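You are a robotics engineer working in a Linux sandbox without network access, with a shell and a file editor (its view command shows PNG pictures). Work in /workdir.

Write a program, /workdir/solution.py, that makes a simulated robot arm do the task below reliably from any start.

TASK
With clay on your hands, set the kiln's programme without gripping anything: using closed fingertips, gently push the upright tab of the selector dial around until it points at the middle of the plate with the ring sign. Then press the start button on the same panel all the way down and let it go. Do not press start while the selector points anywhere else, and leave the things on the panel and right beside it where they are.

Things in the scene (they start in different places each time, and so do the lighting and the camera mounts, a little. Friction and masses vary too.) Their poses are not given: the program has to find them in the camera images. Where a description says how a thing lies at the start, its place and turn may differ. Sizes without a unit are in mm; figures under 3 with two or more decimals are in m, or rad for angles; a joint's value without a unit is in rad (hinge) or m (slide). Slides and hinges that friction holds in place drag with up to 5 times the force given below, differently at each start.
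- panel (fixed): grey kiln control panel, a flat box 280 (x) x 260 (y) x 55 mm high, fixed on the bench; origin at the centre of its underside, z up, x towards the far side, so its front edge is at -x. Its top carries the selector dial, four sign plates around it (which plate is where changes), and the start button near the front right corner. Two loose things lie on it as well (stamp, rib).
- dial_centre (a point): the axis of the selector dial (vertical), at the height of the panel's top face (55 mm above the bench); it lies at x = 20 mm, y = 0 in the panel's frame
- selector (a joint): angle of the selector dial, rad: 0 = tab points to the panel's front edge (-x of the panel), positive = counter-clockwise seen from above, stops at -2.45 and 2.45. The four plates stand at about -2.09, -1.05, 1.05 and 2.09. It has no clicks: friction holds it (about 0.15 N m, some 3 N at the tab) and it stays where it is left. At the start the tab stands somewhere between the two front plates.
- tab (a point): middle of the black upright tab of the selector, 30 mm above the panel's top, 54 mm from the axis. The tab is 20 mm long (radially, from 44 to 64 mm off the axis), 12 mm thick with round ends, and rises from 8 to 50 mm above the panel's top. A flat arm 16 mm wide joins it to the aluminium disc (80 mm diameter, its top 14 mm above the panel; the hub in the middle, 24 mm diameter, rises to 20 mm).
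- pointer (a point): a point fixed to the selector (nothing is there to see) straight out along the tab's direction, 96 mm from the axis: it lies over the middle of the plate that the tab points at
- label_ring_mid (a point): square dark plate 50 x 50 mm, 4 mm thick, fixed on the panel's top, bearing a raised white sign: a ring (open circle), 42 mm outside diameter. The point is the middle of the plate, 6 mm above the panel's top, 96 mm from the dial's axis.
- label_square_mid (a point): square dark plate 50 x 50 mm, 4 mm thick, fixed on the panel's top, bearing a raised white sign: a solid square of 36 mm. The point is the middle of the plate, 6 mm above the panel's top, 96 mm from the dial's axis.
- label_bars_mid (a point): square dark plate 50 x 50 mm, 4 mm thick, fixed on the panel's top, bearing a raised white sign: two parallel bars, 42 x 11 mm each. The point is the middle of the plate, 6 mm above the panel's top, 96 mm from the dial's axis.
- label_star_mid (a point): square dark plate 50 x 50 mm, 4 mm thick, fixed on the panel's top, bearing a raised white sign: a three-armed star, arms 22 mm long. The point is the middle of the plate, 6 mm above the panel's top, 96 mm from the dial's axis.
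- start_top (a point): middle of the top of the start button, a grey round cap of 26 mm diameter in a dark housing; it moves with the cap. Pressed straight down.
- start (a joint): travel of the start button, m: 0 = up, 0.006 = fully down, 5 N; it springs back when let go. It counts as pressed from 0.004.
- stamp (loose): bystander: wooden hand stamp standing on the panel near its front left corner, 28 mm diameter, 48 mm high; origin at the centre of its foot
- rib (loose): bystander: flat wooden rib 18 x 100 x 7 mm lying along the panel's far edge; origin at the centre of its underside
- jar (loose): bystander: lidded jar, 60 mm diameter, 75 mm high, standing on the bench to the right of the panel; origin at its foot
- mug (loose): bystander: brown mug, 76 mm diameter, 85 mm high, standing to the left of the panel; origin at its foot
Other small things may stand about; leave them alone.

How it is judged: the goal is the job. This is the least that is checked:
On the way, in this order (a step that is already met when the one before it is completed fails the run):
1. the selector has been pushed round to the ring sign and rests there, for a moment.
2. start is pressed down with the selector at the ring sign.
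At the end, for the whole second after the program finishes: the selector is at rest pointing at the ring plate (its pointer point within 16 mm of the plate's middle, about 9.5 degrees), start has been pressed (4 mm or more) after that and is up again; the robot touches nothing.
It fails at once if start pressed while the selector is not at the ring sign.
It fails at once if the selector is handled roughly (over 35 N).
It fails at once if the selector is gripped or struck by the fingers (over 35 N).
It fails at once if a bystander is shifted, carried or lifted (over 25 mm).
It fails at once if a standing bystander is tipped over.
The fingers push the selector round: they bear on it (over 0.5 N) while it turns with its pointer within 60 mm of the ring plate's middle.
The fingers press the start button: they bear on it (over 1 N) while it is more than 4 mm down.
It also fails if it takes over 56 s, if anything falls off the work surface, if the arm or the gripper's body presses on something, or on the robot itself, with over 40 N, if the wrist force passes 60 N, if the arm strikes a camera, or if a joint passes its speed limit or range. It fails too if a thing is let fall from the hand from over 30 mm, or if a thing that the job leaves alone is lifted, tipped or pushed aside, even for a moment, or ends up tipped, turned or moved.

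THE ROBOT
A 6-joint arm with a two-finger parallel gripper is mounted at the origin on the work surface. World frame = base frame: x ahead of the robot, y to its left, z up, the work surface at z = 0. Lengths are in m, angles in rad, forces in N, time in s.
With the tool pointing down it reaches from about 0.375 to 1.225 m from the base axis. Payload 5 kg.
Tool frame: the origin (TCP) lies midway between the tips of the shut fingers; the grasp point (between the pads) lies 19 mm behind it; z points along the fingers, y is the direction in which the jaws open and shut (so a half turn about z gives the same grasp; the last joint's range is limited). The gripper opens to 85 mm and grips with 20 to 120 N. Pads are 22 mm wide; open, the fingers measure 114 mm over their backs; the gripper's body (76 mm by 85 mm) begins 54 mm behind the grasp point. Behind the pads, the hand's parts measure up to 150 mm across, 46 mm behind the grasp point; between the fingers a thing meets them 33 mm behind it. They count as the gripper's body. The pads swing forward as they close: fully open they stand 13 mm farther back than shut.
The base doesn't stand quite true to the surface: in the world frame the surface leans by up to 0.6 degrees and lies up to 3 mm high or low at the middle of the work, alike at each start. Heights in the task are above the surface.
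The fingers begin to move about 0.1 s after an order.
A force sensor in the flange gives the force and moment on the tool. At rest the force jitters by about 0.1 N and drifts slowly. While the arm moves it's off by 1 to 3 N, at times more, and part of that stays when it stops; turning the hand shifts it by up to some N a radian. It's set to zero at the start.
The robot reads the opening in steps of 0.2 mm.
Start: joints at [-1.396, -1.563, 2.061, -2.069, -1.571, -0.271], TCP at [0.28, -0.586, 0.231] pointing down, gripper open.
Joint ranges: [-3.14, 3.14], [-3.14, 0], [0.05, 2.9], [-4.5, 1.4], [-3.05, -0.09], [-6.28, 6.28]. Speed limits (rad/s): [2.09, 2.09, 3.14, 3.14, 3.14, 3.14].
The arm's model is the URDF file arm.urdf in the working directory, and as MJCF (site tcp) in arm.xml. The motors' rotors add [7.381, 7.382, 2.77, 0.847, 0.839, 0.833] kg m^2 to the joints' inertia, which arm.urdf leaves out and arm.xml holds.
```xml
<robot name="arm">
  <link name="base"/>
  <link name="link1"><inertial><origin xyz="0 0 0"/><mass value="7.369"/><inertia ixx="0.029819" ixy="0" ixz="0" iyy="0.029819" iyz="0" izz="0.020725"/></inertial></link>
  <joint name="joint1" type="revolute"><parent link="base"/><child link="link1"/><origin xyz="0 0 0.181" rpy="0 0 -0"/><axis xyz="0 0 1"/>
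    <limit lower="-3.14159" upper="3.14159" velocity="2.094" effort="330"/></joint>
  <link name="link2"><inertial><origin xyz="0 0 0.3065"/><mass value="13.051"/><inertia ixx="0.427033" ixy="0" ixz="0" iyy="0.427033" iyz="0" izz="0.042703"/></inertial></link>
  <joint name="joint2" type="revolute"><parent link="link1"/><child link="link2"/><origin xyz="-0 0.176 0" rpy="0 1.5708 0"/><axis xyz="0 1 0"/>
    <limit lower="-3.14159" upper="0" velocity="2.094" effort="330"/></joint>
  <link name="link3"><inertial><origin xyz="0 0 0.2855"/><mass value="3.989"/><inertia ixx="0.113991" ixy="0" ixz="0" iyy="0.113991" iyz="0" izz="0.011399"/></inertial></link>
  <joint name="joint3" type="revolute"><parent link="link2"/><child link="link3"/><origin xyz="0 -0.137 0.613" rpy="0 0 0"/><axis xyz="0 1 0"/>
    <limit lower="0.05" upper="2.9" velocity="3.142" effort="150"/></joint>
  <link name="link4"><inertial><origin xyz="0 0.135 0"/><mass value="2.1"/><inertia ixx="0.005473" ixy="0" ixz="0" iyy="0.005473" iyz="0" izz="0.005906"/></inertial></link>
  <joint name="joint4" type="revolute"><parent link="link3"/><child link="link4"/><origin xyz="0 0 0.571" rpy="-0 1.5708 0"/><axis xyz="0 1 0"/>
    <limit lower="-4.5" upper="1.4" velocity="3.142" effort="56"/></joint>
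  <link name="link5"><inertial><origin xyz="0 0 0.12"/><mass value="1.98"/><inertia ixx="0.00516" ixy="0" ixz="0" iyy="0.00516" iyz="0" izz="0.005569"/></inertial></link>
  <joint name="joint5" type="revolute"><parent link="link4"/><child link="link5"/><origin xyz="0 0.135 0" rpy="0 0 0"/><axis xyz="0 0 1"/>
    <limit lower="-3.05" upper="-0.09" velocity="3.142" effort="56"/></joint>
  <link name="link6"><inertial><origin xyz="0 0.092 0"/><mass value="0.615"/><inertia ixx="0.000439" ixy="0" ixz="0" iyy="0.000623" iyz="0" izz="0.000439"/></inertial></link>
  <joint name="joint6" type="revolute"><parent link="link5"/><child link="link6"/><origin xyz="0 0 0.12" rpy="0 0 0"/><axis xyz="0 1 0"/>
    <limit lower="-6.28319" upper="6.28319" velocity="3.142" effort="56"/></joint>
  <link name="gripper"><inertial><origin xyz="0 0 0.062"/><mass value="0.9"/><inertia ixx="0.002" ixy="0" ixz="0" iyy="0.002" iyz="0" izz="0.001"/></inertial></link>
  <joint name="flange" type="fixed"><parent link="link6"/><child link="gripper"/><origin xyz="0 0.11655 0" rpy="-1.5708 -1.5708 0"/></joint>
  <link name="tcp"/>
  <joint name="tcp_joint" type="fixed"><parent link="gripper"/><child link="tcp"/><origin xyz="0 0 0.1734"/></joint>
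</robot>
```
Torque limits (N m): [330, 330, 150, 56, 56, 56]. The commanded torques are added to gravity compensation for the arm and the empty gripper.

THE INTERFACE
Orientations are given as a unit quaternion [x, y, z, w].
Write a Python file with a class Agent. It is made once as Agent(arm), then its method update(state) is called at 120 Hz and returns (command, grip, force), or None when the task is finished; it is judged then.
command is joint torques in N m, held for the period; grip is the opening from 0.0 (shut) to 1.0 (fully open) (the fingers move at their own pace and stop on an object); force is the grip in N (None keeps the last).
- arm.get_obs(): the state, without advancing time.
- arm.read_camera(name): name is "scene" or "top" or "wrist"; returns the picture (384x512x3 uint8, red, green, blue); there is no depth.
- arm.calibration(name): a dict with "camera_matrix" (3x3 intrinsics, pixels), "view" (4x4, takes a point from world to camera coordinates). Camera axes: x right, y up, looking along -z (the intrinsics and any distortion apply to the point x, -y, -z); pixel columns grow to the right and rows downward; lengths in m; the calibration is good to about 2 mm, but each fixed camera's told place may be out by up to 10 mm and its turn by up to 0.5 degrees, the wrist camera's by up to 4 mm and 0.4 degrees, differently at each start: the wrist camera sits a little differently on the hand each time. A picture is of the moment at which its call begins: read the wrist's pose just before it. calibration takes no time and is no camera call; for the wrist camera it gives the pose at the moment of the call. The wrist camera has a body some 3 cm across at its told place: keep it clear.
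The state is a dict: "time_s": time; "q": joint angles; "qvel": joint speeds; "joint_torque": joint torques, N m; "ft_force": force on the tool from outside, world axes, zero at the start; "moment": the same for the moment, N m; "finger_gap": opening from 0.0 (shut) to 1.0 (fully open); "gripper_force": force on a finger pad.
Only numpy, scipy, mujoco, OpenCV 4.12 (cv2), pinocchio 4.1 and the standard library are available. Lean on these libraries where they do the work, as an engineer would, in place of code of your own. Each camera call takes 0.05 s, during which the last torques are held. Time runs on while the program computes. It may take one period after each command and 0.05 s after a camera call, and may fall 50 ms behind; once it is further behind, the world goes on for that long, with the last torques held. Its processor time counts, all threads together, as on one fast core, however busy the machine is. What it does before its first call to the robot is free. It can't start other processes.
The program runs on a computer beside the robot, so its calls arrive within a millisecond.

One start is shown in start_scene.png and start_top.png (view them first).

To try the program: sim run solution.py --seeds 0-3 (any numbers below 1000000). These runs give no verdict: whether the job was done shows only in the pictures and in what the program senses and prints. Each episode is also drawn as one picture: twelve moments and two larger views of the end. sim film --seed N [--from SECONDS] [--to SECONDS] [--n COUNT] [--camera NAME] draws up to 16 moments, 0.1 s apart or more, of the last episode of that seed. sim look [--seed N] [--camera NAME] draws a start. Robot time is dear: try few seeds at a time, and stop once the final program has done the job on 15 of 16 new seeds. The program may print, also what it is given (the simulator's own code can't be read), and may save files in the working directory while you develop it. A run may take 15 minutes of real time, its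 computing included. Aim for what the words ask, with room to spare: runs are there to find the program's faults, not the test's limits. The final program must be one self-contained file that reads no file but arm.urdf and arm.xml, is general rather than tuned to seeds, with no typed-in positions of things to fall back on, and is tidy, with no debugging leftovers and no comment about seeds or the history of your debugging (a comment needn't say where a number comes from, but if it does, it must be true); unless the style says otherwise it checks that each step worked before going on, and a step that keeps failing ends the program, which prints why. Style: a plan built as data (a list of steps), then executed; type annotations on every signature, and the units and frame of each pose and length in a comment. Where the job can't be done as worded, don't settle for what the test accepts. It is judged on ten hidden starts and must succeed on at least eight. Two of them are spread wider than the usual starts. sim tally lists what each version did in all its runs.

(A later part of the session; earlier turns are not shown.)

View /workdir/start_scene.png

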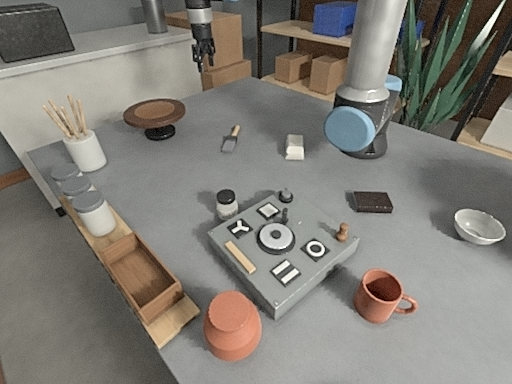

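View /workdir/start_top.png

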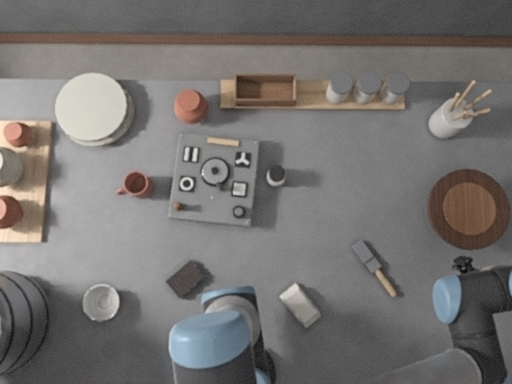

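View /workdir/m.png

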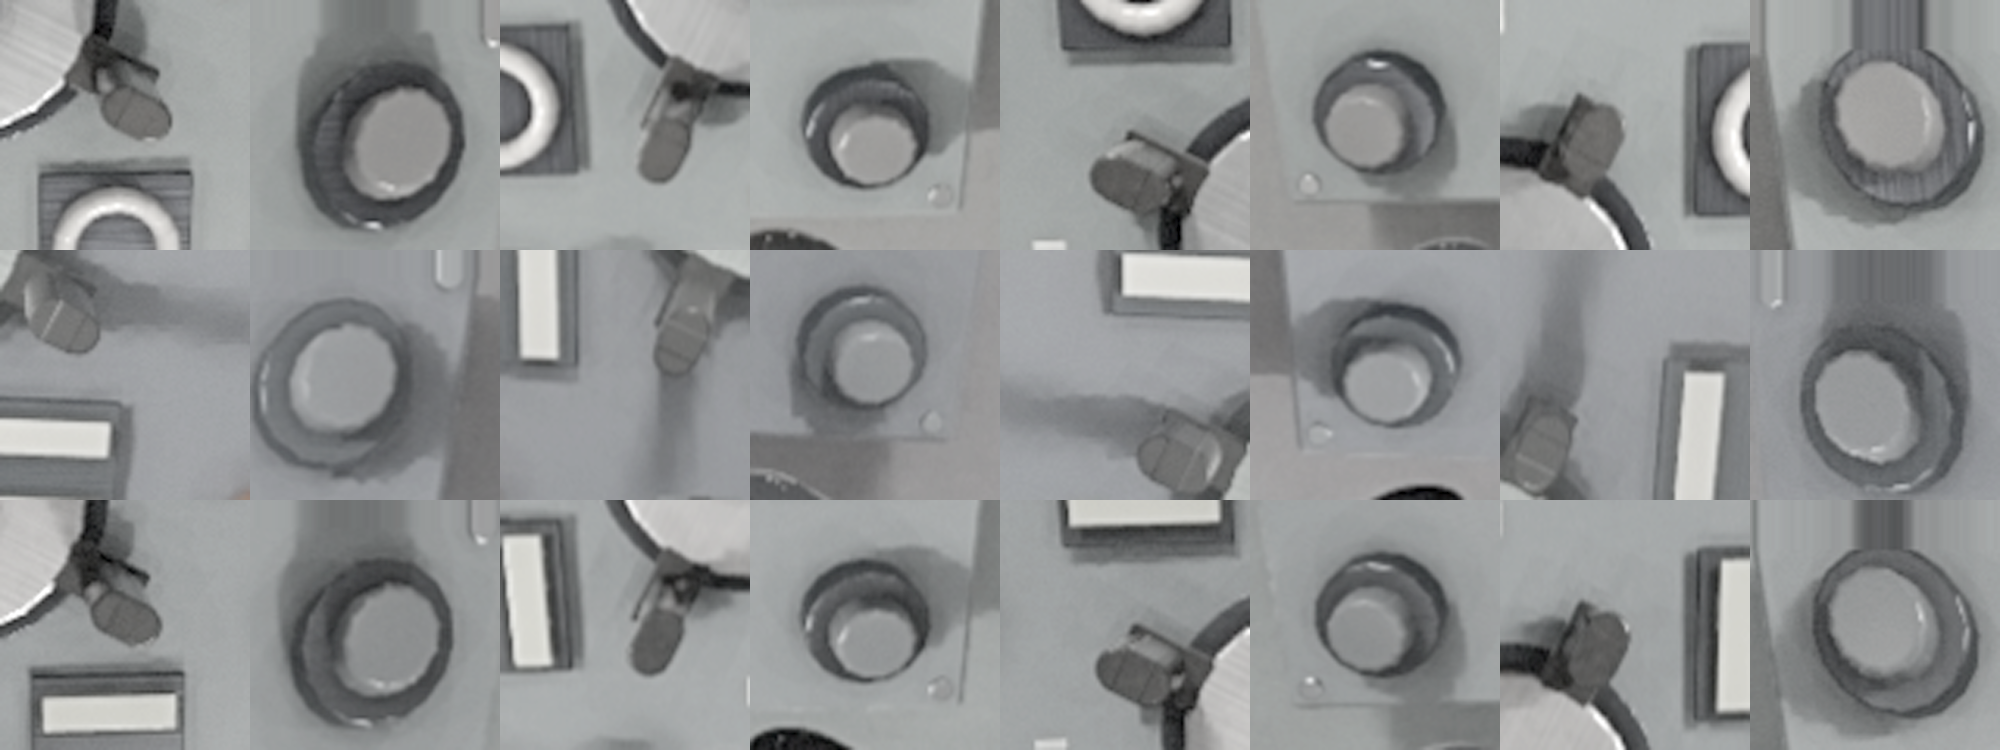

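```bash
cd /workdir; cat > solution.py <<'E'
"""Set the kiln's programme: push the selector round to the ring sign, then press start.

Units are m, rad, N and s unless a comment says otherwise. Frames:
  world  the robot's base frame, z up.
  dial   origin on the selector's axis at the panel's top face, axes those of the panel.
  tool   origin between the shut fingertips, z along the fingers, y along the jaws' travel.
A selector angle is 0 towards -x of the dial frame and grows counter-clockwise from above.
The hand always points straight down; its yaw is the heading of tool x in the world.
"""
from __future__ import annotations

from collections.abc import Callable, Generator
from dataclasses import dataclass, replace
from functools import partial
from typing import Any

import cv2
import mujoco
import numpy as np
from scipy.optimize import least_squares
from scipy.spatial.transform import Rotation

cv2.setNumThreads(1)

Array = np.ndarray
Action = Generator[None, None, Any]  # yields once per control period

# The panel. Lengths in m, heights above its top face (dial frame).
PANEL_HEIGHT = 0.055  # top face above the bench
PLATE_ANGLES = np.array([-2.09, -1.05, 1.05, 2.09])  # nominal selector angles, rad
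PLATE_RADIUS, PLATE_HALF, SIGN_HEIGHT = 0.096, 0.025, 0.006
DISC_RADIUS, DISC_HEIGHT, HUB_RADIUS = 0.040, 0.014, 0.012
COLLAR_RADIUS = 0.046  # dark ring round the disc
TAB_RADIUS, TAB_HALF_LENGTH, TAB_HALF_THICK, TAB_TOP = 0.054, 0.010, 0.006, 0.050
CAP_RADIUS = 0.013
BUTTON_TRAVEL = 0.006
FRONT_RIGHT_CORNER = np.array([-0.160, -0.130])  # x, y in the dial frame

# The hand and its motions. Lengths in m, heights of the fingertips in the dial frame.
PERIOD = 1 / 120  # s
PAD_HALF_WIDTH = 0.011  # along tool x
GRIP_FORCE = 30.0  # N, holds the fingers shut on each other
TRAVEL_HEIGHT, SURVEY_HEIGHT, HOVER_HEIGHT, PUSH_HEIGHT = 0.250, 0.195, 0.085, 0.028
SURVEY_TURNS = (-np.pi / 2, 0.0, np.pi / 2)  # hand yaw relative to the panel, rad
SURVEY_OFFSET = 0.045  # camera ahead of the dial's axis, along tool x
TAB_VIEW = (0.135, 0.025)  # camera's radial and tangential place that shows the tab on the disc
LANDING_GAP, PARTING_GAP = 0.014, 0.008  # between pad and tab before and after a push
BUTTON_MARGIN = 0.008  # allowed error in the cap's height
TRAVEL_SPEED, LOCAL_SPEED, LANDING_SPEED = 0.60, 0.25, 0.07  # peak, m/s
PUSH_SPEED, PRESS_SPEED = 0.040, 0.006  # peak, m/s
TURN_SPEED = 2.0  # peak, rad/s
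ACCELERATION = 1.2  # peak, m/s^2
BUMP_FORCE, PUSH_FORCE_LIMIT, PRESS_FORCE = 10.0, 30.0, 13.0  # N
SELECTOR_TOLERANCE = np.radians(4.0)
TIME_LIMIT = 52.0  # s, after which no step is begun


class StepFailed(Exception):
    """A step's check did not pass; the message says why."""


# ---------------------------------------------------------------- geometry

def radial(angle: float | Array) -> Array:
    """Unit vector(s) along the tab at a selector angle (rad), dial frame."""
    return np.stack([-np.cos(angle), -np.sin(angle), np.zeros_like(angle)], axis=-1)


def tangent(angle: float | Array) -> Array:
    """Unit vector(s) in which the tab moves as the selector angle (rad) grows, dial frame."""
    return radial(angle + np.pi / 2)


def up(height: float) -> Array:
    """A vertical vector of that length (m)."""
    return np.array([0.0, 0.0, height])


def pointing_down(yaw: float) -> Array:
    """Rotation from tool to world for a hand that points down with that yaw (rad)."""
    c, s = np.cos(yaw), np.sin(yaw)
    return np.array([[c, s, 0.0], [s, -c, 0.0], [0.0, 0.0, -1.0]])


def rigid(shift: Array, rotation_vector: Array) -> Array:
    """4x4 transform from a translation (m) and a rotation vector (rad)."""
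    pose = np.eye(4)
    pose[:3, :3] = Rotation.from_rotvec(rotation_vector).as_matrix()
    pose[:3, 3] = shift
    return pose


def transform(pose: Array, points: Array) -> Array:
    """Points (..., 3; m) taken through a 4x4 transform."""
    return points @ pose[:3, :3].T + pose[:3, 3]


@dataclass(frozen=True)
class Picture:
    grey: Array  # float32, 0 to 255
    intrinsics: Array  # 3x3, pixels
    view: Array  # 4x4, from the picture's reference frame to the camera, m

    def matrix(self) -> Array:
        """3x4 projection from the reference frame (m) to pixels."""
        return self.intrinsics @ np.diag([1.0, -1.0, -1.0]) @ self.view[:3]

    def project(self, points: Array) -> Array:
        """Pixel column and row of points (..., 3; m, reference frame)."""
        homogeneous = transform(self.matrix(), points)
        return homogeneous[..., :2] / homogeneous[..., 2:]

    def sample(self, pixels: Array) -> Array:
        """Grey values at pixel positions (rows, columns, 2)."""
        return cv2.remap(self.grey, pixels.astype(np.float32), None, cv2.INTER_LINEAR,
                         borderMode=cv2.BORDER_REPLICATE)

    def plan_view(self, centre: Array, half: float, step: float) -> Array:
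        """The level square of half-width `half` round `centre` (m, reference frame), seen from
        above at `step` m a pixel; columns run along x and rows along y."""
        n = round(half / step)
        to_plane = np.array([[step, 0, centre[0] - n * step], [0, step, centre[1] - n * step],
                             [0, 0, centre[2]], [0, 0, 1]])
        return cv2.warpPerspective(self.grey, self.matrix() @ to_plane, (2 * n + 1, 2 * n + 1),
                                   flags=cv2.INTER_LINEAR | cv2.WARP_INVERSE_MAP,
                                   borderMode=cv2.BORDER_REPLICATE)


@dataclass(frozen=True)
class Panel:
    pose: Array  # 4x4, dial frame to world, m
    mount_error: Array  # 4x4, told wrist camera frame to the true one, m
    plate_angles: Array  # selector angle of each plate, rad

    @property
    def yaw(self) -> float:
        """Heading of the panel's x axis in the world, rad."""
        return float(np.arctan2(self.pose[1, 0], self.pose[0, 0]))

    def localise(self, picture: Picture) -> Picture:
        """A wrist picture with its reference changed from the world to the dial frame."""
        return replace(picture, view=self.mount_error @ picture.view @ self.pose)


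# ---------------------------------------------------------------- vision

OVERVIEW_STEP, DETAIL_STEP = 0.004, 0.001  # m a pixel in plan views
MIN_OVERVIEW_MATCH, MIN_MARK_MATCH = 0.30, 0.70  # normalised correlation
MIN_TAB_CONTRAST, MIN_CAP_CONTRAST = 0.10, 0.10  # log ratio of grey values across an outline


def draw(shape: Callable[[Array, Array], Array], half: float, step: float) -> Array:
    """Anti-aliased plan view of shape(x, y), half-width `half` (m), at `step` m a pixel."""
    size, fine = 2 * round(half / step) + 1, 3
    axis = (np.arange(size * fine) - (size * fine - 1) / 2) * step / fine
    image = shape(*np.meshgrid(axis, axis)).astype(np.float32)
    return cv2.GaussianBlur(cv2.resize(image, (size, size), interpolation=cv2.INTER_AREA),
                            (0, 0), 0.7)


def panel_shape(yaw: float, x: Array, y: Array) -> Array:
    """Rough brightness of dial and plates at x, y (m from the axis, world axes) for a yaw (rad)."""
    x, y = np.cos(yaw) * x + np.sin(yaw) * y, np.cos(yaw) * y - np.sin(yaw) * x
    r = np.hypot(x, y)
    shade = np.select([r < HUB_RADIUS, r < DISC_RADIUS, r < COLLAR_RADIUS], [-1.0, 0.4, -1.0])
    for mid in PLATE_RADIUS * radial(PLATE_ANGLES):
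        away = np.maximum(abs(x - mid[0]), abs(y - mid[1]))
        shade += np.select([away < 0.018, away < PLATE_HALF], [0.6, -0.8])
    return shade


def star_shape(x: Array, y: Array) -> Array:
    """The three-armed star at x, y (m from its middle, panel axes)."""
    turns = np.radians([0, 120, 240])[:, None, None]
    along, across = np.cos(turns) * x + np.sin(turns) * y, np.cos(turns) * y - np.sin(turns) * x
    return ((along > 0) & (along < 0.022) & (abs(across) < 0.005)).any(axis=0)


# Where each sign is white, at x, y in m from its middle along the panel's axes.
SIGN_SHAPES: dict[str, Callable[[Array, Array], Array]] = {
    "ring": lambda x, y: abs(np.hypot(x, y) - 0.017) < 0.004,
    "square": lambda x, y: np.maximum(abs(x), abs(y)) < 0.018,
    "bars": lambda x, y: (abs(x) < 0.021) & (abs(abs(y) - 0.0135) < 0.0055),
    "star": star_shape,
}
SIGN_TEMPLATES = {name: draw(shape, 0.023, DETAIL_STEP) for name, shape in SIGN_SHAPES.items()}
DISC_TEMPLATE = draw(lambda x, y: (np.hypot(x, y) < DISC_RADIUS) * 1.0, 0.045, DETAIL_STEP)
DISC_RIM = (draw(lambda x, y: abs(np.hypot(x, y) - DISC_RADIUS) < 0.005, 0.045, DETAIL_STEP)
            > 0.5).astype(np.float32)
PANEL_TEMPLATES = {yaw: draw(partial(panel_shape, yaw), 0.124, OVERVIEW_STEP)
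                   for yaw in np.radians(np.arange(-78, 79, 6))}


def best_match(image: Array, template: Array, mask: Array | None = None) -> tuple[float, Array]:
    """Best correlation of a template and its sub-pixel offset from the image's middle."""
    scores = np.nan_to_num(cv2.matchTemplate(image, template, cv2.TM_CCOEFF_NORMED, mask=mask),
                           posinf=0.0, neginf=0.0)
    _, score, _, (col, row) = cv2.minMaxLoc(scores[1:-1, 1:-1])
    near = scores[row:row + 3, col:col + 3]
    before, after = np.array([near[1, 0], near[0, 1]]), np.array([near[1, 2], near[2, 1]])
    fraction = (after - before) / np.maximum(2 * (2 * score - before - after), 1e-6)
    return score, np.array([col, row]) + 1 + np.clip(fraction, -1, 1) - (len(scores) - 1) / 2


def find_panel(picture: Picture) -> Panel:
    """Rough panel pose from a fixed camera, searching the whole bench ahead of the robot."""
    half = 0.7  # m
    centre = np.array([half, 0.0, PANEL_HEIGHT + SIGN_HEIGHT])  # world
    bench = picture.plan_view(centre, half, OVERVIEW_STEP)
    bench -= cv2.GaussianBlur(bench, (0, 0), 8)
    matches = {yaw: best_match(bench, template) for yaw, template in PANEL_TEMPLATES.items()}
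    yaw = max(matches, key=lambda key: matches[key][0])
    score, offset = matches[yaw]
    if score < MIN_OVERVIEW_MATCH:
        raise StepFailed(f"nothing looks like the panel (best match {score:.2f})")
    axis = np.append(centre[:2] + offset * OVERVIEW_STEP, PANEL_HEIGHT)  # world
    return Panel(rigid(axis, up(yaw)), np.eye(4), PLATE_ANGLES)


@dataclass(frozen=True)
class Sighting:
    picture: int  # index of the picture
    mark: int  # index into mark_points
    name: str  # a sign's name, or "disc"
    pixel: Array  # column, row


def mark_points(plate_angles: Array) -> Array:
    """Middles of the four plates and of the disc's top, m, dial frame."""
    return np.vstack([PLATE_RADIUS * radial(plate_angles) + up(SIGN_HEIGHT), up(DISC_HEIGHT)])


def sight_marks(pictures: list[Picture], panel: Panel, reach: float) -> list[Sighting]:
    """The signs and the disc, each sought within `reach` (m) of where `panel` has it."""
    sightings = []
    for index, picture in enumerate(map(panel.localise, pictures)):
        for mark, point in enumerate(mark_points(panel.plate_angles)):
            if mark < len(PLATE_ANGLES):
                patch = picture.plan_view(point, PLATE_HALF + reach, DETAIL_STEP)
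                matches = {name: best_match(patch, sign) for name, sign in SIGN_TEMPLATES.items()}
            else:
                patch = picture.plan_view(point, COLLAR_RADIUS + reach, DETAIL_STEP)
                matches = {"disc": best_match(patch, DISC_TEMPLATE, DISC_RIM)}
            name = max(matches, key=lambda key: matches[key][0])
            score, offset = matches[name]
            if score > MIN_MARK_MATCH:
                pixel = picture.project(point + np.append(offset * DETAIL_STEP, 0.0))
                sightings.append(Sighting(index, mark, name, pixel))
    return sightings


def fit_panel(pictures: list[Picture], sightings: list[Sighting], guess: Panel) -> Panel:
    """Fit the panel's pose, its plates' angles and the wrist camera's mounting error together."""
    if len(sightings) < 3 * len(pictures):
        raise StepFailed("too few of the panel's marks are visible")
    # Unknowns and their expected spread: dial place (m, world), lean and yaw (rad),
    # camera shift (m) and turn (rad), plate angles (rad).
    expected = np.r_[guess.pose[:2, 3], PANEL_HEIGHT, 0, 0, guess.yaw, np.zeros(6), PLATE_ANGLES]
    spread = np.r_[0.05, 0.05, 0.002, 0.006, 0.006, 0.2, [0.0025] * 3, [0.004] * 3, [0.04] * 4]
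    pixel_noise = 0.3
    pixels = np.array([s.pixel for s in sightings])
    which = ([s.picture for s in sightings], [s.mark for s in sightings])

    def unpack(scaled: Array) -> Panel:
        x = expected + scaled * spread
        pose = rigid(x[:3], np.append(x[3:5], 0.0)) @ rigid(np.zeros(3), up(x[5]))
        return Panel(pose, rigid(x[6:9], x[9:12]), x[12:])

    def misses(panel: Panel) -> Array:
        points = mark_points(panel.plate_angles)
        return np.array([panel.localise(p).project(points) for p in pictures])[which] - pixels

    solution = least_squares(lambda x: np.r_[misses(unpack(x)).ravel() / pixel_noise, x],
                             np.zeros(len(expected)), loss="soft_l1", f_scale=2.0,
                             ftol=1e-4, max_nfev=25)
    panel = unpack(solution.x)
    miss = np.median(np.linalg.norm(misses(panel), axis=1))
    if miss > 1.5:
        raise StepFailed(f"the marks do not fit the panel's layout ({miss:.1f} pixels off)")
    return panel


def ring_plate(sightings: list[Sighting]) -> int:
    """Index of the plate that bears the ring; all pictures must agree."""
    votes = [s.mark for s in sightings if s.name == "ring"]
    if len(votes) < 2 or any((s.mark == votes[0]) != (s.name == "ring") for s in sightings):
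        raise StepFailed("the ring sign was not seen clearly on exactly one plate")
    return votes[0]


def brighter_by(picture: Picture, first: Array, second: Array) -> Array:
    """Log ratio of the grey values at two sets of pixels (rows, columns, 2), limited so that
    a few strong edges cannot outweigh a whole outline."""
    ratio = (picture.sample(first) + 10) / (picture.sample(second) + 10)
    return np.clip(np.log(ratio), -0.6, 0.6)


def tab_outline(picture: Picture, angle: float) -> tuple[Array, Array]:
    """Pixels along the tab's silhouette at a selector angle (rad), and their outward normals."""
    turn = np.linspace(0, 2 * np.pi, 16, endpoint=False) + np.pi / 16
    along = (TAB_RADIUS + TAB_HALF_THICK * np.cos(turn)
             + np.sign(np.cos(turn)) * (TAB_HALF_LENGTH - TAB_HALF_THICK))
    section = (np.outer(along, radial(angle))
               + np.outer(TAB_HALF_THICK * np.sin(turn), tangent(angle)))
    corners = picture.project(np.vstack([section + up(DISC_HEIGHT), section + up(TAB_TOP)]))
    hull = cv2.convexHull(corners.astype(np.float32))[:, 0]
    sides = np.roll(hull, -1, axis=0) - hull
    lengths = np.linalg.norm(sides, axis=1)
    ends = np.cumsum(lengths)
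    places = (np.arange(64) + 0.5) / 64 * ends[-1]
    side = np.searchsorted(ends, places)
    heading = sides[side] / lengths[side, None]
    points = hull[side] + heading * (places - ends[side] + lengths[side])[:, None]
    return points, heading[:, ::-1] * [1, -1]


def find_tab(pictures: list[Picture], angles: Array) -> float:
    """The selector angle (rad) among `angles` at which the tab's silhouette is darkest against
    its surroundings; the pictures are referred to the dial frame."""
    contrast = np.zeros(len(angles))
    for picture in pictures:
        points, normals = map(np.array, zip(*(tab_outline(picture, a) for a in angles)))
        edges = brighter_by(picture, points + 1.5 * normals, points - 1.5 * normals)
        contrast += edges.mean(axis=1) / len(pictures)
    best = int(contrast.argmax())
    if contrast[best] < MIN_TAB_CONTRAST or best in (0, len(angles) - 1):
        raise StepFailed(f"the tab was not seen clearly (contrast {contrast[best]:.2f})")
    return float(angles[best])


def find_button(pictures: list[Picture]) -> Array:
    """Middle of the cap's top (m, dial frame): the bright circle in the front right corner on
    which all pictures agree; the pictures are referred to the dial frame."""
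    half, band = 0.065, 0.0015  # m: of the searched square, and of the rim's two sides
    middle = FRONT_RIGHT_CORNER + 0.035
    inner = draw(lambda x, y: abs(np.hypot(x, y) - CAP_RADIUS + band) < band, 0.018, DETAIL_STEP)
    outer = draw(lambda x, y: abs(np.hypot(x, y) - CAP_RADIUS - band) < band, 0.018, DETAIL_STEP)
    rim = inner / inner.sum() - outer / outer.sum()
    best_contrast, best_point = -np.inf, np.zeros(3)
    for height in np.arange(0.008, 0.045, 0.001):
        centre = np.append(middle, height)
        stack = np.mean([np.log(p.plan_view(centre, half, DETAIL_STEP) + 10) for p in pictures], 0)
        scores = cv2.matchTemplate(stack, rim, cv2.TM_CCORR)
        _, contrast, _, place = cv2.minMaxLoc(scores)
        if contrast > best_contrast:
            offset = (np.array(place) - (len(scores) - 1) / 2) * DETAIL_STEP
            best_contrast, best_point = contrast, centre + np.append(offset, 0.0)
    if best_contrast < MIN_CAP_CONTRAST:
        raise StepFailed(f"the start button was not seen clearly (contrast {best_contrast:.2f})")
    return best_point


# ---------------------------------------------------------------- motion

class Hand:
    """Computed-torque servo that holds the fingertips on a target, and moves of that target."""

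    BANDWIDTH, DAMPING, INTEGRAL_RATE = 28.0, 0.8, 5.0  # rad/s, ratio, 1/s

    def __init__(self) -> None:
        self.model = mujoco.MjModel.from_xml_path("arm.xml")
        self.model.opt.gravity[:] = 0.0  # the robot compensates gravity itself
        self.model.opt.disableflags |= mujoco.mjtDisableBit.mjDSBL_CONSTRAINT
        self.data = mujoco.MjData(self.model)
        self.state: dict[str, Any] = {}
        self.target = np.zeros(3)  # fingertips, m, world
        self.yaw = 0.0  # rad
        self.q_ref, self.v_ref = np.zeros(6), np.zeros(6)  # rad, rad/s
        self.integral = np.zeros(6)  # rad s

    def observe(self, state: dict[str, Any]) -> None:
        """Take in the robot's state; the first one sets the target."""
        if not self.state:
            self.target, rotation, _ = self.kinematics(state["q"])
            self.yaw = float(np.arctan2(rotation[1, 0], rotation[0, 0]))
            self.q_ref = self.solve(np.array(state["q"]))
        self.state = state

    def kinematics(self, q: Array) -> tuple[Array, Array, Array]:
        """Tool place (m), rotation and Jacobian in the world at joint angles q (rad)."""
        self.data.qpos[:] = q
        mujoco.mj_kinematics(self.model, self.data)
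        mujoco.mj_comPos(self.model, self.data)
        site, jacobian = self.data.site("tcp"), np.zeros((6, 6))
        mujoco.mj_jacSite(self.model, self.data, jacobian[:3], jacobian[3:], site.id)
        return site.xpos.copy(), site.xmat.reshape(3, 3).copy(), jacobian

    def solve(self, q: Array) -> Array:
        """Joint angles (rad) near q that put the hand on its target."""
        for _ in range(2):
            place, rotation, jacobian = self.kinematics(q)
            turn = Rotation.from_matrix(pointing_down(self.yaw) @ rotation.T).as_rotvec()
            q = q + np.linalg.solve(jacobian, np.r_[self.target - place, turn])
        return q

    def torques(self) -> Array:
        """Joint torques (N m) for this period."""
        q_ref = self.solve(self.q_ref)
        v_ref = (q_ref - self.q_ref) / PERIOD
        a_ref = np.clip((v_ref - self.v_ref) / PERIOD, -10.0, 10.0)  # rad/s^2
        self.q_ref, self.v_ref = q_ref, v_ref
        q, v = self.state["q"], self.state["qvel"]
        self.integral += (q_ref - q) * PERIOD
        self.data.qpos[:], self.data.qvel[:] = q, v
        self.data.qacc[:] = (a_ref + 2 * self.DAMPING * self.BANDWIDTH * (v_ref - v)
                             + self.BANDWIDTH ** 2 * (q_ref - q + self.INTEGRAL_RATE * self.integral))
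        mujoco.mj_inverse(self.model, self.data)
        return self.data.qfrc_inverse.copy()

    @property
    def place(self) -> Array:
        """Measured place of the fingertips, m, world."""
        return self.kinematics(self.state["q"])[0]

    def rest(self, duration: float) -> Action:
        """Hold still for `duration` (s); returns the mean force reading (N, world) late in it."""
        forces = []
        for _ in range(round(duration / PERIOD)):
            yield
            forces.append(self.state["ft_force"])
        return np.mean(forces[len(forces) // 2:], axis=0)

    def follow(self, path: Callable[[float], tuple[Array, float]], duration: float,
               force_limit: float = np.inf) -> Action:
        """Run smoothly along path(0..1) -> place (m, world), yaw (rad) in `duration` (s);
        gives up if the force changes by more than `force_limit` (N)."""
        tare = np.array(self.state["ft_force"])
        ticks = int(np.ceil(duration / PERIOD))
        for tick in range(1, ticks + 1):
            self.target, self.yaw = path((1 - np.cos(np.pi * tick / ticks)) / 2)
            yield
            force = np.linalg.norm(self.state["ft_force"] - tare)
            if force > force_limit:
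                raise StepFailed(f"the fingers met an unexpected force of {force:.0f} N")

    def move(self, goal: Array, yaw: float | None = None, speed: float = LOCAL_SPEED,
             force_limit: float = np.inf) -> Action:
        """Move straight to `goal` (m, world) and `yaw` (rad) at no more than `speed` (m/s)."""
        start, start_yaw = self.target, self.yaw
        turn = 0.0 if yaw is None else yaw - start_yaw
        length = np.linalg.norm(goal - start)
        duration = max(np.pi / 2 * length / speed, np.pi / 2 * abs(turn) / TURN_SPEED,
                       np.pi * np.sqrt(length / (2 * ACCELERATION)), 0.3)
        yield from self.follow(lambda u: (start + u * (goal - start), start_yaw + u * turn),
                               duration, force_limit)


# ---------------------------------------------------------------- the job

@dataclass(frozen=True)
class Step:
    name: str
    action: Callable[[], Action]  # raises StepFailed if its check does not pass
    attempts: int


class Agent:
    def __init__(self, arm: Any) -> None:
        self.arm = arm
        self.hand = Hand()
        self.panel: Panel | None = None
        self.ring_angle = np.nan  # selector angle of the ring plate, rad
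        self.tab_angle = np.nan  # selector angle as last seen or pushed to, rad
        self.button = np.full(3, np.nan)  # middle of the cap's top, m, dial frame
        plan = [
            Step("find the panel", self.locate_panel, attempts=3),
            Step("shut the fingers", self.shut_fingers, attempts=2),
            Step("survey the panel", self.survey_panel, attempts=2),
            Step("measure the selector", self.measure_selector, attempts=2),
            Step("push the selector to the ring", self.set_selector, attempts=3),
            Step("press start", self.press_start, attempts=2),
            Step("withdraw", self.withdraw, attempts=1),
        ]
        self.job = self.execute(plan)

    def update(self, state: dict[str, Any]) -> tuple[Array, float, float] | None:
        """One control period; the fingers are kept shut throughout."""
        self.hand.observe(state)
        try:
            next(self.job)
        except StopIteration:
            return None
        self.hand.observe(self.arm.get_obs())  # pictures and their analysis take time
        return self.hand.torques(), 0.0, GRIP_FORCE

    def execute(self, plan: list[Step]) -> Action:
        """Run the steps in order; one that keeps failing ends the program."""
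        for step in plan:
            for attempt in range(1, step.attempts + 1):
                try:
                    if self.hand.state["time_s"] > TIME_LIMIT:
                        raise StepFailed("out of time")
                    yield from step.action()
                    break
                except StepFailed as failure:
                    print(f"{step.name}: attempt {attempt} failed: {failure}")
                    yield from self.rise()
            else:
                print(f"Stopped: could not {step.name}.")
                return
        print("Done: the selector is at the ring sign and start was pressed.")

    # Helpers

    def world(self, point: Array) -> Array:
        """A point of the dial frame in the world, m."""
        return transform(self.panel.pose, point)

    def take_picture(self, camera: str) -> Action:
        """Let the arm settle; returns a picture referred to the world."""
        yield from self.hand.rest(0.2)
        calibration = self.arm.calibration(camera)
        grey = cv2.cvtColor(self.arm.read_camera(camera), cv2.COLOR_RGB2GRAY)
        return Picture(grey.astype(np.float32), np.array(calibration["camera_matrix"]),
                       np.array(calibration["view"]))

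    def look_from(self, spot: Array, yaw: float, speed: float) -> Action:
        """Returns a wrist picture taken with the hand at `yaw` (rad), the camera over `spot`
        (m, world) and the fingertips level with it."""
        camera = np.linalg.inv(self.arm.calibration("wrist")["view"])[:3, 3]  # world
        place, rotation, _ = self.hand.kinematics(self.hand.state["q"])
        offset = (rotation.T @ (camera - place)) * [1, 1, 0]  # tool frame
        yield from self.hand.move(spot - pointing_down(yaw) @ offset, yaw, speed)
        return (yield from self.take_picture("wrist"))

    def rise(self, height: float = HOVER_HEIGHT) -> Action:
        """Lift the fingertips straight up to at least `height` (m) above the panel."""
        lift = PANEL_HEIGHT + height - self.hand.target[2]
        yield from self.hand.move(self.hand.target + up(max(lift, 0.0)))

    def pushing_yaw(self, angle: float) -> float:
        """Hand yaw (rad) that lays the pads' sides flat on the tab at a selector angle (rad)."""
        return self.panel.yaw + angle + np.pi / 2

    def beside_tab(self, angle: float, side: float, gap: float, height: float) -> Array:
        """Fingertip place (m, world) `gap` (m) from the tab at a selector angle (rad), at
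        `height` (m, dial frame), on its counter-clockwise (+1) or clockwise (-1) side."""
        aside = side * (TAB_HALF_THICK + PAD_HALF_WIDTH + gap)
        return self.world(TAB_RADIUS * radial(angle) + aside * tangent(angle) + up(height))

    def push_tab(self, start: float, goal: float) -> Action:
        """Push the tab from one selector angle (rad) to another with the shut pads' sides."""
        hand, side = self.hand, -np.sign(goal - start)
        first = start + side * LANDING_GAP / TAB_RADIUS

        def arc(u: float) -> tuple[Array, float]:
            angle = first + u * (goal - first)
            return self.beside_tab(angle, side, 0.0, PUSH_HEIGHT), self.pushing_yaw(angle)

        yield from hand.move(self.beside_tab(first, side, 0.0, HOVER_HEIGHT),
                             self.pushing_yaw(first))
        yield from hand.rest(0.1)
        yield from hand.move(arc(0.0)[0], speed=LANDING_SPEED, force_limit=BUMP_FORCE)
        yield from hand.rest(0.1)
        duration = max(np.pi / 2 * abs(goal - first) * TAB_RADIUS / PUSH_SPEED, 1.5)
        yield from hand.follow(arc, duration, PUSH_FORCE_LIMIT)
        yield from hand.rest(0.3)
        yield from hand.move(self.beside_tab(goal, side, PARTING_GAP, PUSH_HEIGHT),
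                             speed=PUSH_SPEED)
        yield from self.rise()

    # Steps

    def locate_panel(self) -> Action:
        """Find the panel roughly in the top camera."""
        self.panel = find_panel((yield from self.take_picture("top")))

    def shut_fingers(self) -> Action:
        """Rise to the travelling height while the fingers shut."""
        yield from self.rise(TRAVEL_HEIGHT)
        yield from self.hand.rest(0.4)
        if self.hand.state["finger_gap"] > 0.03:
            raise StepFailed("the fingers are not shut")

    def survey_panel(self) -> Action:
        """Look at the panel from three sides, which also reveals the camera's mounting error;
        find the ring plate, the button and, roughly, the tab."""
        pictures: list[Picture] = []
        for turn in SURVEY_TURNS:
            spot = self.world(up(SURVEY_HEIGHT) - SURVEY_OFFSET * radial(turn))
            pictures.append((yield from self.look_from(spot, self.panel.yaw + turn, TRAVEL_SPEED)))
            sightings = sight_marks(pictures, self.panel, 0.035 if len(pictures) == 1 else 0.015)
            self.panel = fit_panel(pictures, sightings, self.panel)
            yield
        self.ring_angle = float(self.panel.plate_angles[ring_plate(sightings)])
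        localised = [self.panel.localise(picture) for picture in pictures]
        self.button = find_button(localised)
        yield
        self.tab_angle = find_tab(localised, np.arange(-1.3, 1.3, 0.02))

    def measure_selector(self) -> Action:
        """Measure the selector's angle from close by, with the tab in front of the bright disc."""
        angle = self.tab_angle
        spot = TAB_VIEW[0] * radial(angle) - TAB_VIEW[1] * tangent(angle) + up(HOVER_HEIGHT)
        picture = yield from self.look_from(self.world(spot), self.pushing_yaw(angle), LOCAL_SPEED)
        self.tab_angle = find_tab([self.panel.localise(picture)],
                                  angle + np.arange(-0.7, 0.7, 0.005))

    def set_selector(self) -> Action:
        """Push the selector to the ring plate and check by sight that it points there."""
        yield from self.push_tab(self.tab_angle, self.ring_angle)
        self.tab_angle = self.ring_angle
        yield from self.measure_selector()
        error = self.tab_angle - self.ring_angle
        if abs(error) > SELECTOR_TOLERANCE:
            raise StepFailed(f"the selector is {np.degrees(error):.1f} degrees off the ring")

    def press_start(self) -> Action:
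        """Press the button down to its stop, and let it go."""
        hand = self.hand
        top = self.world(self.button)
        yield from hand.move(self.world(np.append(self.button[:2], HOVER_HEIGHT)))
        yield from hand.move(top + up(BUTTON_MARGIN), speed=LANDING_SPEED, force_limit=BUMP_FORCE)
        tare = yield from hand.rest(0.3)
        while hand.state["ft_force"][2] - tare[2] < PRESS_FORCE:
            if hand.target[2] < top[2] - BUTTON_TRAVEL - BUTTON_MARGIN:
                raise StepFailed("the button's stop was not felt")
            hand.target = hand.target - up(PRESS_SPEED * PERIOD)
            yield
        yield from hand.rest(0.4)
        yield from hand.move(top + up(BUTTON_MARGIN), speed=2 * PRESS_SPEED)

    def withdraw(self) -> Action:
        """Leave the hand still and well clear of everything."""
        yield from self.rise(SURVEY_HEIGHT)
        yield from self.hand.rest(0.3)
E
cat > dev/t4.py <<'E'
import sys;sys.path.insert(0,'.')
from solution import *
import solution as S, pickle,glob,time
np.set_printoptions(precision=2,suppress=True,linewidth=150)
P=lambda w:Picture(cv2.cvtColor(w['image'],cv2.COLOR_RGB2GRAY).astype('f4'),w['K'],w['view'])
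om=S.best_match
for f in sorted(glob.glob('dev/p1*')):
    d=pickle.load(open(f,'rb')); t=time.time(); pn=find_panel(P(d['top'])); print('coarse',pn.pose[:3,3]*1e3,pn.yaw,time.time()-t)
    try: q=find_panel(P(d['scene'])); print('scene',q.pose[:3,3]*1e3,q.yaw)
    except StepFailed as e: print(e)
    pics=[]
    for w in d['w']:
        pics.append(P(w)); t=time.time()
        s=sight_marks(pics,pn,.035 if len(pics)==1 else .015); pn=fit_panel(pics,s,pn)
        print(len(s),pn.pose[:3,3]*1e3,np.degrees([pn.yaw,*pn.pose[:2,2]]),pn.mount_error[:3,3]*1e3,np.degrees(pn.plate_angles),time.time()-t)
    print([(x.name,(pn.localise(pics[x.picture]).project(mark_points(pn.plate_angles)[x.mark])-x.pixel).round(1).tolist()) for x in s])
    L=[pn.localise(p) for p in pics]
    t=time.time();print('ring',ring_plate(s),'button',find_button(L[:3])*1e3,find_button(L)*1e3,time.time()-t)
    t=time.time();print('tab',find_tab(L[:3],np.arange(-1.3,1.3,.02)),time.time()-t)
    S.MIN_TAB_CONTRAST=0; print([round(find_tab([l],np.arange(-1.3,1.3,.005)),3) for l in L])
E
python3 dev/t4.py
```

```text
coarse [623.86   6.92  55.  ] -0.3141592653589793 0.10524487495422363
scene [612.2   16.11  55.  ] -0.3141592653589793
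5 [611.61   8.77  55.21] [-16.87   0.02  -0.16] [ 0.03 -0.09  0.32] [-119.99  -60.14   59.93  120.24] 0.06266307830810547
10 [612.92   6.24  55.18] [-16.91   0.04  -0.01] [ 1.33 -1.69 -0.19] [-119.88  -60.03   59.86  120.05] 0.1832878589630127
15 [612.9    6.28  55.15] [-16.92   0.04   0.09] [ 1.3  -1.43 -0.16] [-119.94  -59.99   59.88  120.05] 0.27768921852111816
20 [612.84   6.31  55.14] [-16.91  -0.03   0.19] [ 1.48 -1.3  -0.15] [-120.01  -60.03   59.95  120.09] 0.3631095886230469
[('bars', [-0.1, 0.0]), ('ring', [-0.1, -0.4]), ('star', [0.0, -0.1]), ('square', [0.2, -0.0]), ('disc', [-0.1, 0.3]), ('bars', [0.1, -0.1]), ('ring', [-0.1, 0.1]), ('star', [0.1, -0.1]), ('square', [-0.2, -0.2]), ('disc', [0.0, 0.4]), ('bars', [-0.1, -0.2]), ('ring', [0.1, -0.1]), ('star', [0.1, 0.1]), ('square', [0.0, -0.1]), ('disc', [-0.1, 0.4]), ('bars', [0.1, -0.0]), ('ring', [-0.0, 0.0]), ('star', [0.0, -0.2]), ('square', [0.0, -0.1]), ('disc', [0.0, 0.5])]
ring 1 button [-121.  -90.   16.] [-121.  -90.   16.] 0.11670327186584473
tab -0.4599999999999993 0.06354784965515137
[-0.465, -0.46, -0.525, -0.43]
coarse [518.7  209.11  55.  ] 0.3141592653589793 0.08678078651428223
scene [533.5  192.06  55.  ] 0.3141592653589793
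5 [531.3  197.22  54.86] [15.75 -0.08 -0.12] [-0.02  0.1  -0.19] [-120.04  -60.08   59.96  120.07] 0.06692051887512207
10 [529.96 195.59  54.88] [15.69 -0.11  0.06] [-1.8  -0.99 -0.48] [-119.98  -59.98   60.02  119.94] 0.18800854682922363
14 [529.92 195.63  54.87] [15.68 -0.22  0.19] [-1.89 -0.48 -0.36] [-120.03  -59.94   60.05  119.91] 0.3104395866394043
19 [529.92 195.66  54.87] [15.68 -0.28  0.28] [-1.56 -0.42 -0.33] [-120.07  -59.94   60.09  119.92] 0.36116862297058105
[('star', [-0.1, 0.1]), ('bars', [-0.1, -0.1]), ('ring', [0.0, -0.1]), ('square', [0.2, -0.0]), ('disc', [-0.2, 0.4]), ('star', [-0.0, -0.2]), ('bars', [0.1, 0.0]), ('ring', [0.1, 0.1]), ('square', [-0.2, -0.1]), ('disc', [0.0, 0.2]), ('star', [-0.0, -0.1]), ('bars', [0.2, 0.0]), ('square', [0.1, -0.2]), ('disc', [-0.0, 0.5]), ('star', [0.1, -0.1]), ('bars', [-0.1, -0.1]), ('ring', [-0.1, -0.1]), ('square', [0.1, -0.2]), ('disc', [-0.1, 0.1])]
ring 2 button [-120.  -90.   19.] [-120.  -90.   19.] 0.11948490142822266
tab -0.19999999999999907 0.07887434959411621
[-0.205, -0.47, -0.82, -0.215]
coarse [538.36 -73.6   55.  ] -0.20943951023931953 0.1253209114074707
scene [521.32 -81.6   55.  ] -0.20943951023931953
5 [530.35 -72.86  55.77] [-10.51  -0.06  -0.16] [ 0.02 -0.34  1.15] [-120.07  -60.     59.92  120.21] 0.06601548194885254
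10 [531.26 -74.49  55.75] [-10.54   0.05  -0.11] [ 1.11 -1.29  0.83] [-120.02  -59.96   59.9   120.08] 0.17795753479003906
15 [531.3  -74.48  55.73] [-10.55   0.17  -0.03] [ 1.56 -1.08  0.86] [-120.05  -59.94   59.93  120.06] 0.3432178497314453
20 [531.25 -74.48  55.73] [-10.54   0.15   0.05] [ 1.88 -1.1   0.85] [-120.1   -60.     59.98  120.11] 0.3232455253601074
[('square', [0.0, -0.2]), ('bars', [-0.0, 0.1]), ('star', [-0.2, 0.1]), ('ring', [0.0, -0.2]), ('disc', [-0.0, 0.3]), ('square', [0.2, -0.0]), ('bars', [-0.0, 0.0]), ('star', [-0.1, -0.1]), ('ring', [0.1, -0.3]), ('disc', [-0.0, 0.5]), ('square', [-0.2, -0.1]), ('bars', [-0.0, -0.1]), ('star', [0.1, -0.1]), ('ring', [0.1, 0.1]), ('disc', [-0.2, 0.3]), ('square', [-0.0, 0.0]), ('bars', [0.1, -0.1]), ('star', [0.2, -0.1]), ('ring', [-0.1, -0.2]), ('disc', [0.0, 0.4])]
ring 3 button [-121.  -90.   17.] [-121.  -90.   17.] 0.09518766403198242
tab -0.4799999999999993 0.06024622917175293
[-0.475, -0.475, -0.52, -0.45]
```

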